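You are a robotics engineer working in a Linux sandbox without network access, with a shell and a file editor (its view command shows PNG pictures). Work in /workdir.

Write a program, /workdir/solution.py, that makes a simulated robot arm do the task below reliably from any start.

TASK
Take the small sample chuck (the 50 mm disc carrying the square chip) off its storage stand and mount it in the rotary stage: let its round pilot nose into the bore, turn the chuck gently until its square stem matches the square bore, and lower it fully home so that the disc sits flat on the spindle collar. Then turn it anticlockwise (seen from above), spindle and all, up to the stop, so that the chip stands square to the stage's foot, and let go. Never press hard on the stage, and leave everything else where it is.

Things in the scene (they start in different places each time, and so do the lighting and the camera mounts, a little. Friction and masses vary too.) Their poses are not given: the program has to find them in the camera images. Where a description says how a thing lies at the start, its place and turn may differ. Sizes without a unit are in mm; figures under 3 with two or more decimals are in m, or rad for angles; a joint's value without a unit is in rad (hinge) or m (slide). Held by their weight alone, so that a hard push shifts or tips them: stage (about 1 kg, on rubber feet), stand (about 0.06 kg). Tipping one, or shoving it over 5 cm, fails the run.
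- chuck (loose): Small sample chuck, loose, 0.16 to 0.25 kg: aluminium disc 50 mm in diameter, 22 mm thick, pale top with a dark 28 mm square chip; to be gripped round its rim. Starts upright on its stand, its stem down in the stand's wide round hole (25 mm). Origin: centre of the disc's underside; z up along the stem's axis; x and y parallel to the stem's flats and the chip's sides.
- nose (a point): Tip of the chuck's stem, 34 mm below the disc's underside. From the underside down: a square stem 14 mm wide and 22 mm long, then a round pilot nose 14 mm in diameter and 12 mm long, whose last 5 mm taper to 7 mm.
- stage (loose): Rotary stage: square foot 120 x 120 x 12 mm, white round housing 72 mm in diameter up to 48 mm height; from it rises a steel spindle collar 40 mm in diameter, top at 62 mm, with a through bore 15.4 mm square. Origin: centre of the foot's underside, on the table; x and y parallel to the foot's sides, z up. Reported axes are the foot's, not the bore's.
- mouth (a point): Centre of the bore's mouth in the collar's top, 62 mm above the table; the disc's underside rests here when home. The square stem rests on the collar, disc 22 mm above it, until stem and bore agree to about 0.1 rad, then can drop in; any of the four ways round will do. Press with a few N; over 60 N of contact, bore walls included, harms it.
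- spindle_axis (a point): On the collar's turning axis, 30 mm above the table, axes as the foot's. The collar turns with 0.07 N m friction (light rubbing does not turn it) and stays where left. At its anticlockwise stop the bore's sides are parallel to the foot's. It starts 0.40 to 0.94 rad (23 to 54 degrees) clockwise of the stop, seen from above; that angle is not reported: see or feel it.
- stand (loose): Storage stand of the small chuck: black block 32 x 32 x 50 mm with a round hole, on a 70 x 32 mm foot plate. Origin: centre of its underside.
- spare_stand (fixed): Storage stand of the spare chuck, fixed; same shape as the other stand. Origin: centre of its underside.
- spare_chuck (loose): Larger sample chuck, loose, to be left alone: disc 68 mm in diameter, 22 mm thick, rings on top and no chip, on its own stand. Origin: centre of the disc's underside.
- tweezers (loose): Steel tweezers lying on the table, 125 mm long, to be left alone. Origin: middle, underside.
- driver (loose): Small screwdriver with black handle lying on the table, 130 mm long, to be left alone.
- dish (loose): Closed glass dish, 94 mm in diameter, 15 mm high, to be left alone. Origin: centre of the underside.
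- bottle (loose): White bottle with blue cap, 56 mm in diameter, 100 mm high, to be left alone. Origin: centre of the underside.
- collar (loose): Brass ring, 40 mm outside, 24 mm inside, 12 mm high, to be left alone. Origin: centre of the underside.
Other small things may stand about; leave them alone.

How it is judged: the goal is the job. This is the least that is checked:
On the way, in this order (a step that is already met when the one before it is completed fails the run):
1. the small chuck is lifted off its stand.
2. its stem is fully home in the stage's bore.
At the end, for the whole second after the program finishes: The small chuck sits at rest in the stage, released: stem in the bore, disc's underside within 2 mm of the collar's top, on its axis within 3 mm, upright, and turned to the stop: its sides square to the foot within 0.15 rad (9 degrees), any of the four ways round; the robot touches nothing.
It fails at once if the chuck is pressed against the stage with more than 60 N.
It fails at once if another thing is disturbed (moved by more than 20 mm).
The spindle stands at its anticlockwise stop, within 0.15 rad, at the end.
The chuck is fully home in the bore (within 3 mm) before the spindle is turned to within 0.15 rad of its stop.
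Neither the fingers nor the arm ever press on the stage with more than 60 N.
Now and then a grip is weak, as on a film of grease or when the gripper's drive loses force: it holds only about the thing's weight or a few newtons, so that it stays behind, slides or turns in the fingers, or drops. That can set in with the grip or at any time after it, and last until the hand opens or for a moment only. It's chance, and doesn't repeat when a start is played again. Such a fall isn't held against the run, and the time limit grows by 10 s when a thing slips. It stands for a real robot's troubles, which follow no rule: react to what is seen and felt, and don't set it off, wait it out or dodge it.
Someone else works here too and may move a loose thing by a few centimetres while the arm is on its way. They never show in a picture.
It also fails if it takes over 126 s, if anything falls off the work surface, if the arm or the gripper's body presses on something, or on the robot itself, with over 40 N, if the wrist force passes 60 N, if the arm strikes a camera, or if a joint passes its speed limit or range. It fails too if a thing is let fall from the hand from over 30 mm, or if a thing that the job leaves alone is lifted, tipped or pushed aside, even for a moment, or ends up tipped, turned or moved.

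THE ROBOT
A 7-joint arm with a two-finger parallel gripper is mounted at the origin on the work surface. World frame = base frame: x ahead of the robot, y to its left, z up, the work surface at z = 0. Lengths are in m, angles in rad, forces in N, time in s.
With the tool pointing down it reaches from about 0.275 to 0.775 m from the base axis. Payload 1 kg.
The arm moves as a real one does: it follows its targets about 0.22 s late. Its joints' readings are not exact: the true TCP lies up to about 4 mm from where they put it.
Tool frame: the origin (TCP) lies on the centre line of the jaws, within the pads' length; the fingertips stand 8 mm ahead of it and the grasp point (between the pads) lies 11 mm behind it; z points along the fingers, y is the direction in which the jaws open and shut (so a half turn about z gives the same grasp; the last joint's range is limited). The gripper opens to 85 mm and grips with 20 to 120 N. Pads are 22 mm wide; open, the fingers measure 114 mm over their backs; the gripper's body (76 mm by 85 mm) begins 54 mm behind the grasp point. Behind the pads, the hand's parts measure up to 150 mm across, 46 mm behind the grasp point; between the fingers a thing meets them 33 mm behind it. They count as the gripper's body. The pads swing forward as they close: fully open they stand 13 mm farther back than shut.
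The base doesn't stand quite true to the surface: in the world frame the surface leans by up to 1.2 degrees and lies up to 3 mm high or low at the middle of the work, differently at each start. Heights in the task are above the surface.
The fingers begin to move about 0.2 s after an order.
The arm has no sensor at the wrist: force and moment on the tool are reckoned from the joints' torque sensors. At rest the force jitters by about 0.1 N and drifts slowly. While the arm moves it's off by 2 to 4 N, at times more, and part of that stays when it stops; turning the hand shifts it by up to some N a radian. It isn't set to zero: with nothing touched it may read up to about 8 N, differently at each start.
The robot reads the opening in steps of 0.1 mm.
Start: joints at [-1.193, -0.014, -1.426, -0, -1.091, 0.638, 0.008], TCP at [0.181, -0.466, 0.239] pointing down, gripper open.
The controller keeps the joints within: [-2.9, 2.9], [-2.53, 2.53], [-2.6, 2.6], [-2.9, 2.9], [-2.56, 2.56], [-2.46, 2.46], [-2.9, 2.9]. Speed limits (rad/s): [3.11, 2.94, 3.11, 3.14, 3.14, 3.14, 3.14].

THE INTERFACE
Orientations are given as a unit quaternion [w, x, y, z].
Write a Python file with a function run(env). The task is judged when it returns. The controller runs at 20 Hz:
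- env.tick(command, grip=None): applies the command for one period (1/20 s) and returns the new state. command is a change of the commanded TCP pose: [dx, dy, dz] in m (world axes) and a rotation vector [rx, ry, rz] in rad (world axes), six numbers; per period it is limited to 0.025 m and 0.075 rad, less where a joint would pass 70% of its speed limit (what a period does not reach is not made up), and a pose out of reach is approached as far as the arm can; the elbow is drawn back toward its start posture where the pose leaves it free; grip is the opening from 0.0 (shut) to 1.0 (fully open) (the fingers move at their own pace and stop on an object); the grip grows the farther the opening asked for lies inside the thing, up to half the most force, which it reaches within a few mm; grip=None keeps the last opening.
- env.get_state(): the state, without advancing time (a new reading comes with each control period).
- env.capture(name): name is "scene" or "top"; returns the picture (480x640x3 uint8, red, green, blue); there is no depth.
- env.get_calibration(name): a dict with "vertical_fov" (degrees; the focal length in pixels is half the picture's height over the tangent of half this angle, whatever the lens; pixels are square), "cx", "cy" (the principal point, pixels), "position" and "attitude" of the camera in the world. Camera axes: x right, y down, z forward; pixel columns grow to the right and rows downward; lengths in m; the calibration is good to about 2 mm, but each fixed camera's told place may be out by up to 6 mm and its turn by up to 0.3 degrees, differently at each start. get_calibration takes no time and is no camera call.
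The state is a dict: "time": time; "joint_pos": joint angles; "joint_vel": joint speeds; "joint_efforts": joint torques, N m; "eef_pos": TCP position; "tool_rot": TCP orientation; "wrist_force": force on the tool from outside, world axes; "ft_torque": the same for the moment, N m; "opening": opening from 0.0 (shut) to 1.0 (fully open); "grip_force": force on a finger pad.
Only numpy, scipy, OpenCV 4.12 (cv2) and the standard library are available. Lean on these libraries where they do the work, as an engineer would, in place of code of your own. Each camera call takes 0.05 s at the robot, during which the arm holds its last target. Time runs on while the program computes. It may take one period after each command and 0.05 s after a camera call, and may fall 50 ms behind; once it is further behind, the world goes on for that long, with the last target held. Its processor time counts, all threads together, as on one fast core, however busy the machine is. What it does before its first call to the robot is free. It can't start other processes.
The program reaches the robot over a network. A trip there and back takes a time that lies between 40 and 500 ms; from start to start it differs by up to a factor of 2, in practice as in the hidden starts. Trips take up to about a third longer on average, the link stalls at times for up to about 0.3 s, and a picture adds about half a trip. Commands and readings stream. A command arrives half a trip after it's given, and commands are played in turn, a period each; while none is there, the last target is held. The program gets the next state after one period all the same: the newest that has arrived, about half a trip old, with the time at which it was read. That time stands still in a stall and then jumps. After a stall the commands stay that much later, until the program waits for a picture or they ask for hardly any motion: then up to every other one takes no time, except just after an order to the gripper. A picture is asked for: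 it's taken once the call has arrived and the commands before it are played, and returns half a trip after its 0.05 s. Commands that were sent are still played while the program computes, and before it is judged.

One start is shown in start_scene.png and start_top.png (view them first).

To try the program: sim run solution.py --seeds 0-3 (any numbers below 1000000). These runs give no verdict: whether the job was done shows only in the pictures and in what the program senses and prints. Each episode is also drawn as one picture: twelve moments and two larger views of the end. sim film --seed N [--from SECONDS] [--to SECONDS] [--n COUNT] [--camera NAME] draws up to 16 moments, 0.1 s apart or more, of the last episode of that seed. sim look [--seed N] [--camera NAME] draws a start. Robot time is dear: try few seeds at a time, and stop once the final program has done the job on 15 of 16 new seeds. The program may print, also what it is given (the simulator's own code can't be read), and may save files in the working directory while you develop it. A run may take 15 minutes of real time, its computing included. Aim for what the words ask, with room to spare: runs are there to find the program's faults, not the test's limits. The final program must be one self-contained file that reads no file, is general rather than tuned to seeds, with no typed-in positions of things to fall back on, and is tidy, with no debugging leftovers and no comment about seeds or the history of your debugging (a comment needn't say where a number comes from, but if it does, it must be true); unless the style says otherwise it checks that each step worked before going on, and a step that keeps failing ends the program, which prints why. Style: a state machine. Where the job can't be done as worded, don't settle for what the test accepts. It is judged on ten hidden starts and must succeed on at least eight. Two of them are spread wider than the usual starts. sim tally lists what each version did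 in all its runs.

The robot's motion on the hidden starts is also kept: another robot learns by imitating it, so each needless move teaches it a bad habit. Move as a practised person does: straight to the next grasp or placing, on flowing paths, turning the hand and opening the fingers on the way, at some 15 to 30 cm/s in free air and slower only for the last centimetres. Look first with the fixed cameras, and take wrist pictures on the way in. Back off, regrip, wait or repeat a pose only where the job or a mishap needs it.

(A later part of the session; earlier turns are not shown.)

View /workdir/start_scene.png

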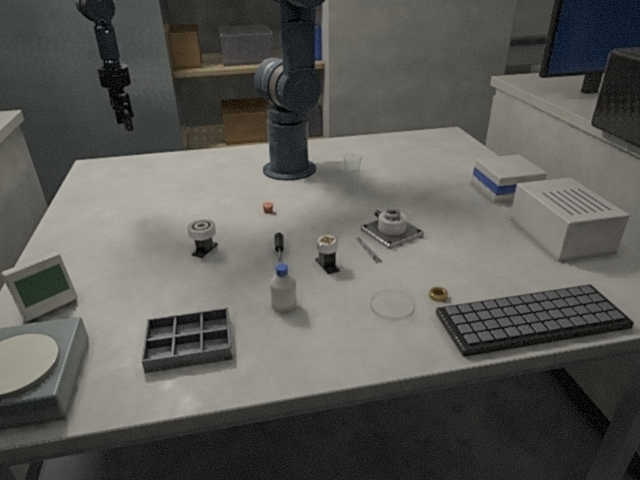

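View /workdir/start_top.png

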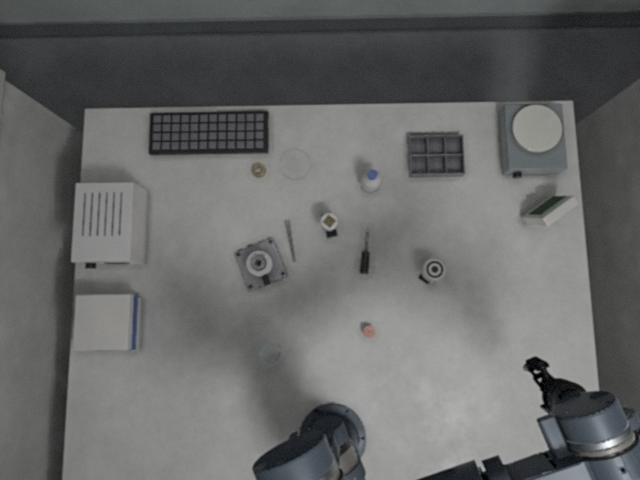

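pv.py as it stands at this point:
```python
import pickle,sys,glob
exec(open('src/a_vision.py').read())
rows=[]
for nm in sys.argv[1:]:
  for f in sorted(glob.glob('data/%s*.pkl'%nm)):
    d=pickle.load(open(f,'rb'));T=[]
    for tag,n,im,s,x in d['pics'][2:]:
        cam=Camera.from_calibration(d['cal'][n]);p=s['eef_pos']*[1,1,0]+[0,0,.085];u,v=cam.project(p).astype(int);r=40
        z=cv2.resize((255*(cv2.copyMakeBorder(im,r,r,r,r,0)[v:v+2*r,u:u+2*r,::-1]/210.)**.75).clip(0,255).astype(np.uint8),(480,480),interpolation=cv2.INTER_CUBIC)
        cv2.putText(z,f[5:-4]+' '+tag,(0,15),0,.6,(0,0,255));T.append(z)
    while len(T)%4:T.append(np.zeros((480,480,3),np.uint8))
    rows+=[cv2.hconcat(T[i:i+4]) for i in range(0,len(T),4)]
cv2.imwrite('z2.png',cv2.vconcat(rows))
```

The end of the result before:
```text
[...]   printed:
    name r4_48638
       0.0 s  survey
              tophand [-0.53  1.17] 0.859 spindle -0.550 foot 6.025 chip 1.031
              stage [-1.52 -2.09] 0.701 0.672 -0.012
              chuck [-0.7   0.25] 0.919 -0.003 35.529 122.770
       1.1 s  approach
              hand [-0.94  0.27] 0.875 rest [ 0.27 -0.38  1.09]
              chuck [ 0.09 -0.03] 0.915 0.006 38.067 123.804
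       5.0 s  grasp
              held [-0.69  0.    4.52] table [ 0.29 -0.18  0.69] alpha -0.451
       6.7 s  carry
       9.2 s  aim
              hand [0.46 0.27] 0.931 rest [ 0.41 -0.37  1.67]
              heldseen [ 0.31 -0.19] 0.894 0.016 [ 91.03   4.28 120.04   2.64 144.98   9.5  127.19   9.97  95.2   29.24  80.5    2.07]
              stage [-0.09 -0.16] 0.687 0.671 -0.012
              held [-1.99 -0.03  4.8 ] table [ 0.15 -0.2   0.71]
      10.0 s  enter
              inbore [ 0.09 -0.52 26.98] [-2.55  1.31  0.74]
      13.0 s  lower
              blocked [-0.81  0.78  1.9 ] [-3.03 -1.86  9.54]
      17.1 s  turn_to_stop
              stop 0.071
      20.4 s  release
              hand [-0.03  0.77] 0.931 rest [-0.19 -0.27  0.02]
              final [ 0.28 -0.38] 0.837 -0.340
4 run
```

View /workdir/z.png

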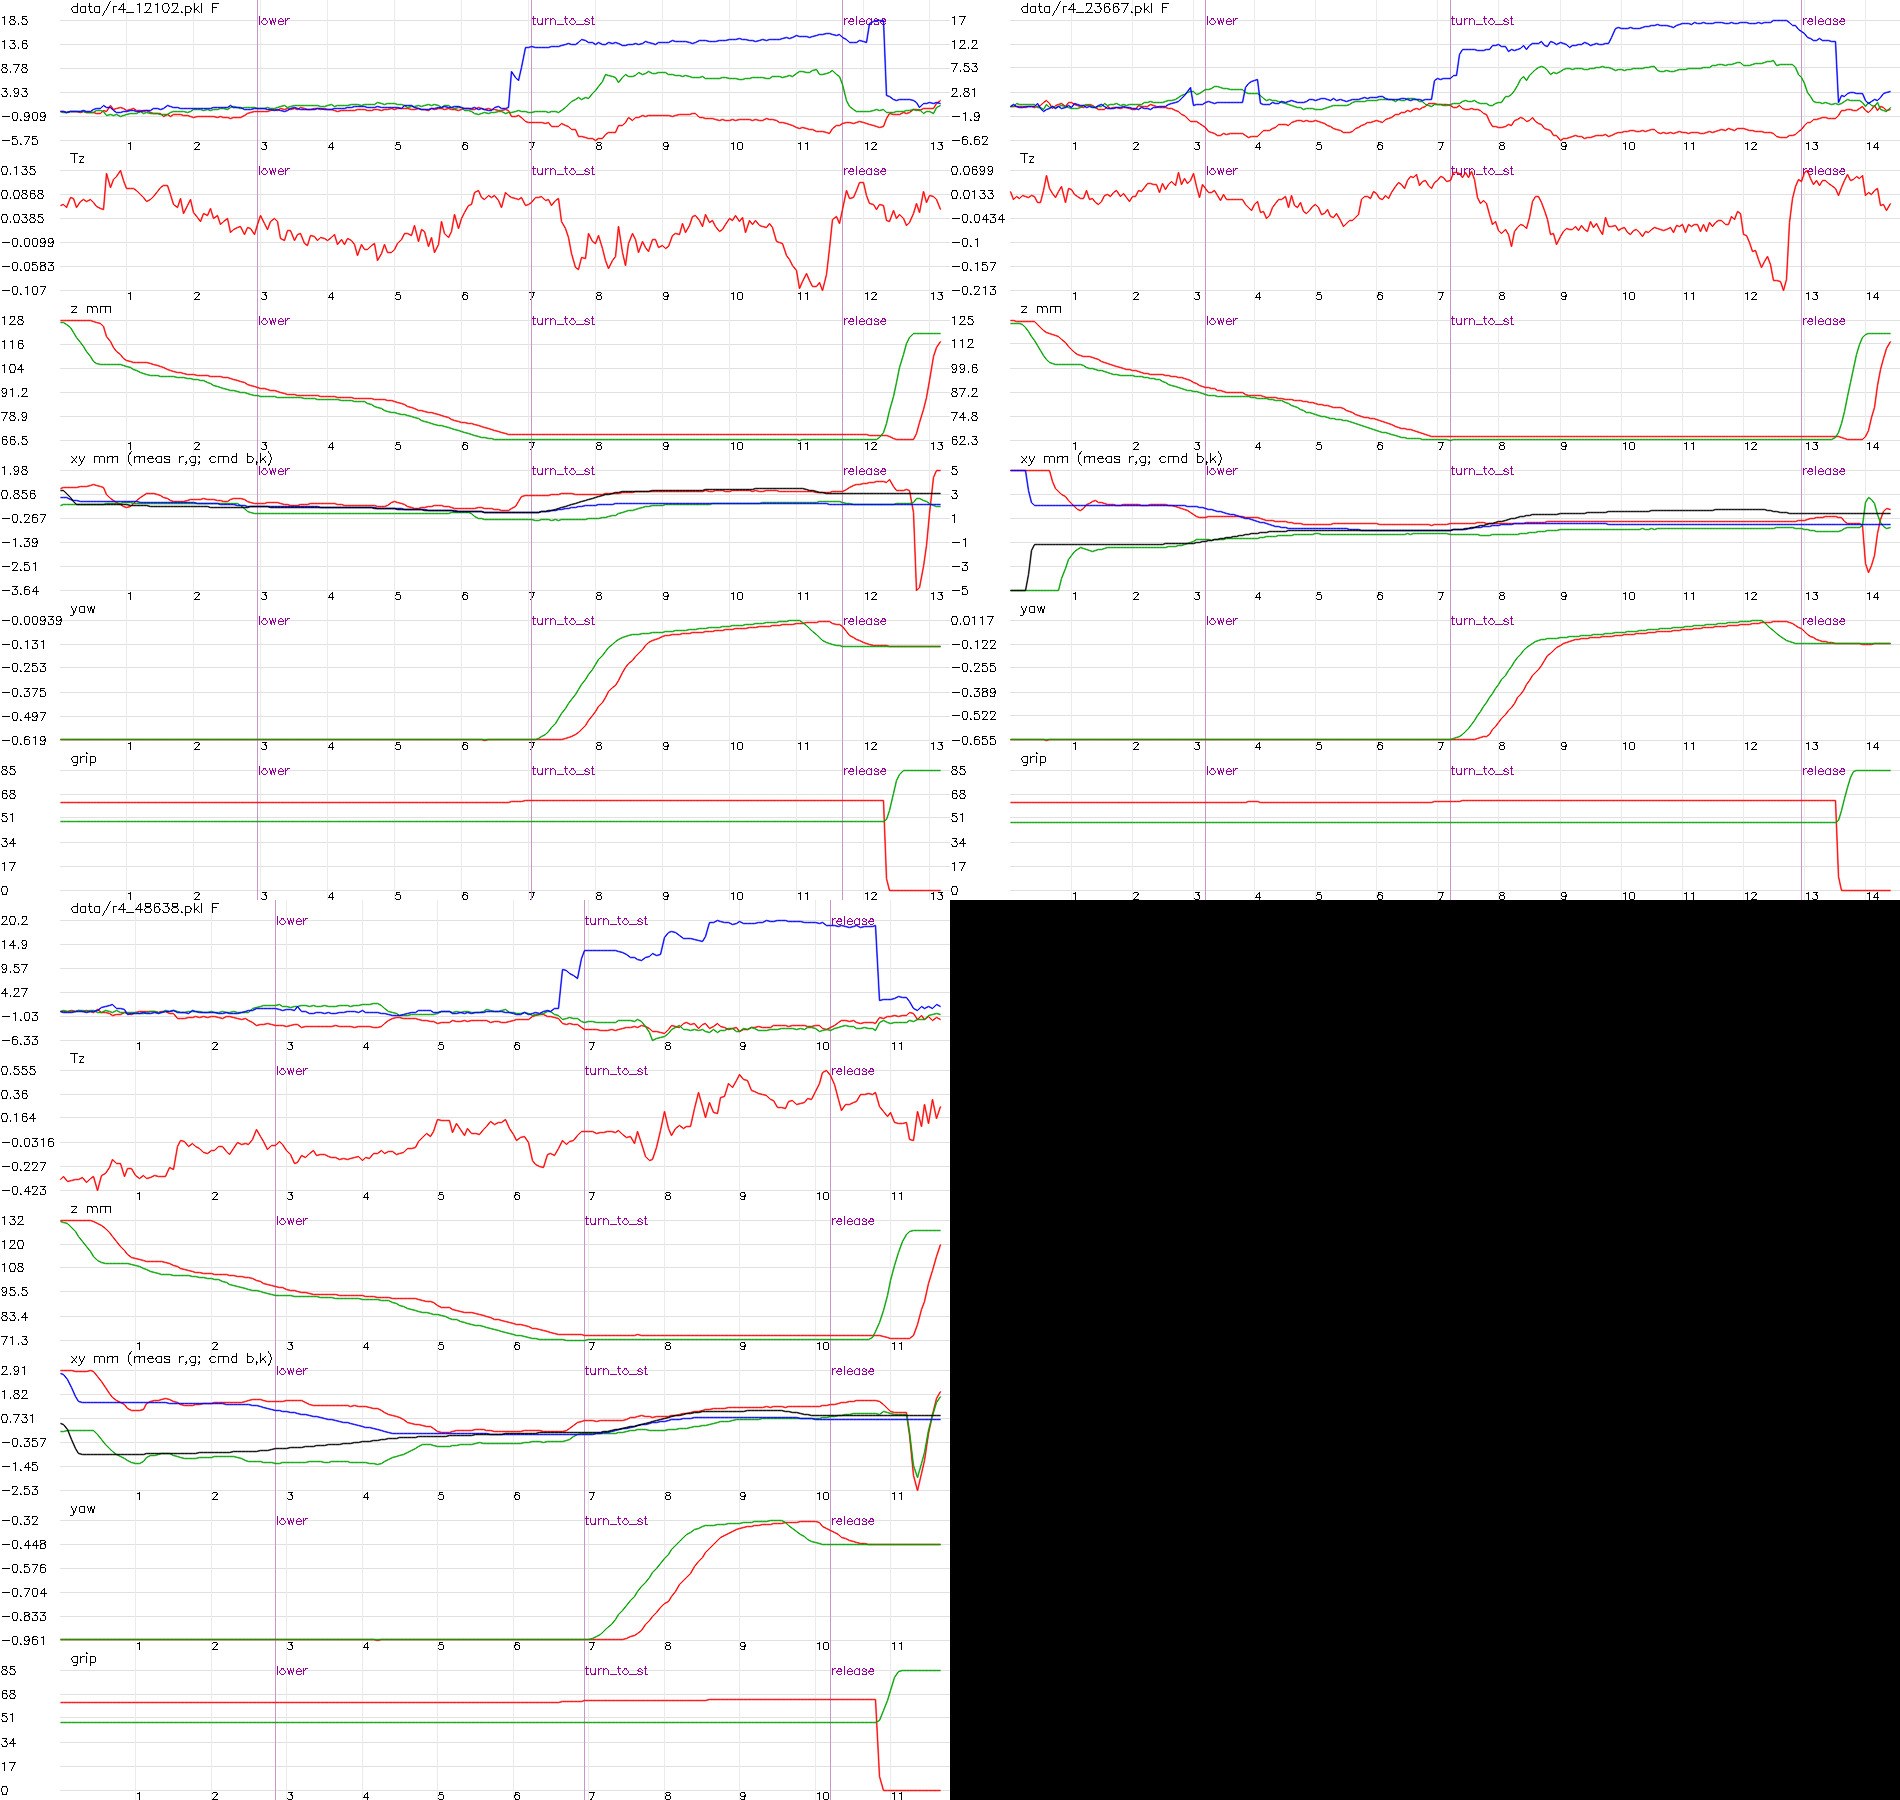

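```bash
cd /workdir; python3 pv.py r4; sim film --seed 2 --from 5.8 --to 8.0 --n 12; python3 -c "
import pickle,numpy as np
np.set_printoptions(precision=1,suppress=True,linewidth=200)
d=pickle.load(open('data/r4_11456.pkl','rb'))
L=[l for l in d['log'] if l['tag'] in('grasp','carry')]
for l in L[-30:]:print(round(l['time'],2),l['eef_pos']*1e3,l['wrist_force'],round(l['opening']*85,1),round(l['grip_force'],1))
"
```

View /workdir/z2.png

```text
picture: /workdir/pics/part_0_2.png
5.9 [ 396.5 -231.9   55.1] [-0.7  0.8 -1. ] 68.0 0.0
5.95 [ 396.5 -231.8   53.2] [-0.4  0.8 -1.2] 68.0 0.0
6.0 [ 396.6 -231.9   52. ] [-0.4  0.8 -1. ] 68.0 0.0
6.05 [ 396.8 -232.    51.3] [-0.6  1.  -1.1] 68.0 0.0
6.09 [ 397.  -232.2   51.1] [-0.3  1.4 -1.3] 64.7 0.0
6.14 [ 397.2 -232.4   50.9] [-0.2  1.1 -1.2] 60.2 0.0
6.19 [ 397.2 -232.6   50.9] [-0.2  1.1 -1.1] 55.6 0.0
6.26 [ 397.2 -232.8   50.7] [ 0.7  1.2 -0.8] 50.3 0.0
6.31 [ 397.4 -233.    50.9] [-1.9  2.5 29.6] 48.2 60.3
6.36 [ 397.4 -233.    50.9] [-2.1  3.2 28.6] 48.2 60.0
6.37 [ 397.4 -233.    50.9] [-2.   3.3 28.6] 48.2 60.0
6.42 [ 397.4 -233.    50.9] [-2.   3.2 28.6] 48.2 60.0
6.47 [ 397.3 -232.9   50.6] [0.  1.  3.8] 48.1 64.5
6.49 [ 397.4 -233.    50.6] [ 1.6 -0.2 -2.8] 48.1 63.9
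6.5 [ 397.4 -233.    50.6] [0.4 0.1 2.6] 48.1 64.2
6.55 [ 397.3 -232.9   50.5] [-0.1  0.6 -3.8] 48.9 26.2
6.6 [ 397.3 -232.9   50.4] [ 1.  -0.  -0.1] 49.3 16.4
6.76 [ 397.3 -232.9   50.4] [ 0.4  0.5 -0.4] 49.3 15.6
6.78 [ 397.3 -232.9   50.4] [ 0.3  0.4 -0.3] 49.3 15.6
6.83 [ 397.3 -232.9   50.4] [ 0.3  0.6 -0.2] 49.3 15.6
6.88 [ 397.2 -233.    50.4] [ 0.8  1.2 -0.3] 49.3 15.6
6.92 [ 397.2 -233.    50.4] [ 0.8  1.3 -0.4] 49.3 15.6
6.97 [ 397.2 -233.    50.4] [ 0.6  1.1 -0.3] 49.3 15.6
7.03 [ 397.2 -233.1   50.4] [ 0.7  1.2 -0.4] 49.3 15.6
7.1 [ 395.8 -232.3   50.5] [ 0.5 -0.3 -3.7] 49.3 15.4
7.15 [ 393.3 -231.    52.4] [ 0.2  1.1 -4.1] 49.3 14.8
7.2 [ 392.3 -230.4   57.2] [-2.   1.4 -4.2] 49.3 12.4
7.25 [ 392.9 -230.8   64.8] [-1.7  1.  -3.7] 49.3 8.5
7.3 [ 394.3 -231.8   74.4] [-0.3  0.5 -3.4] 48.3 7.5
7.36 [ 396.1 -233.    86.7] [ 0.2  2.  -2.9] 41.3 0.0
```

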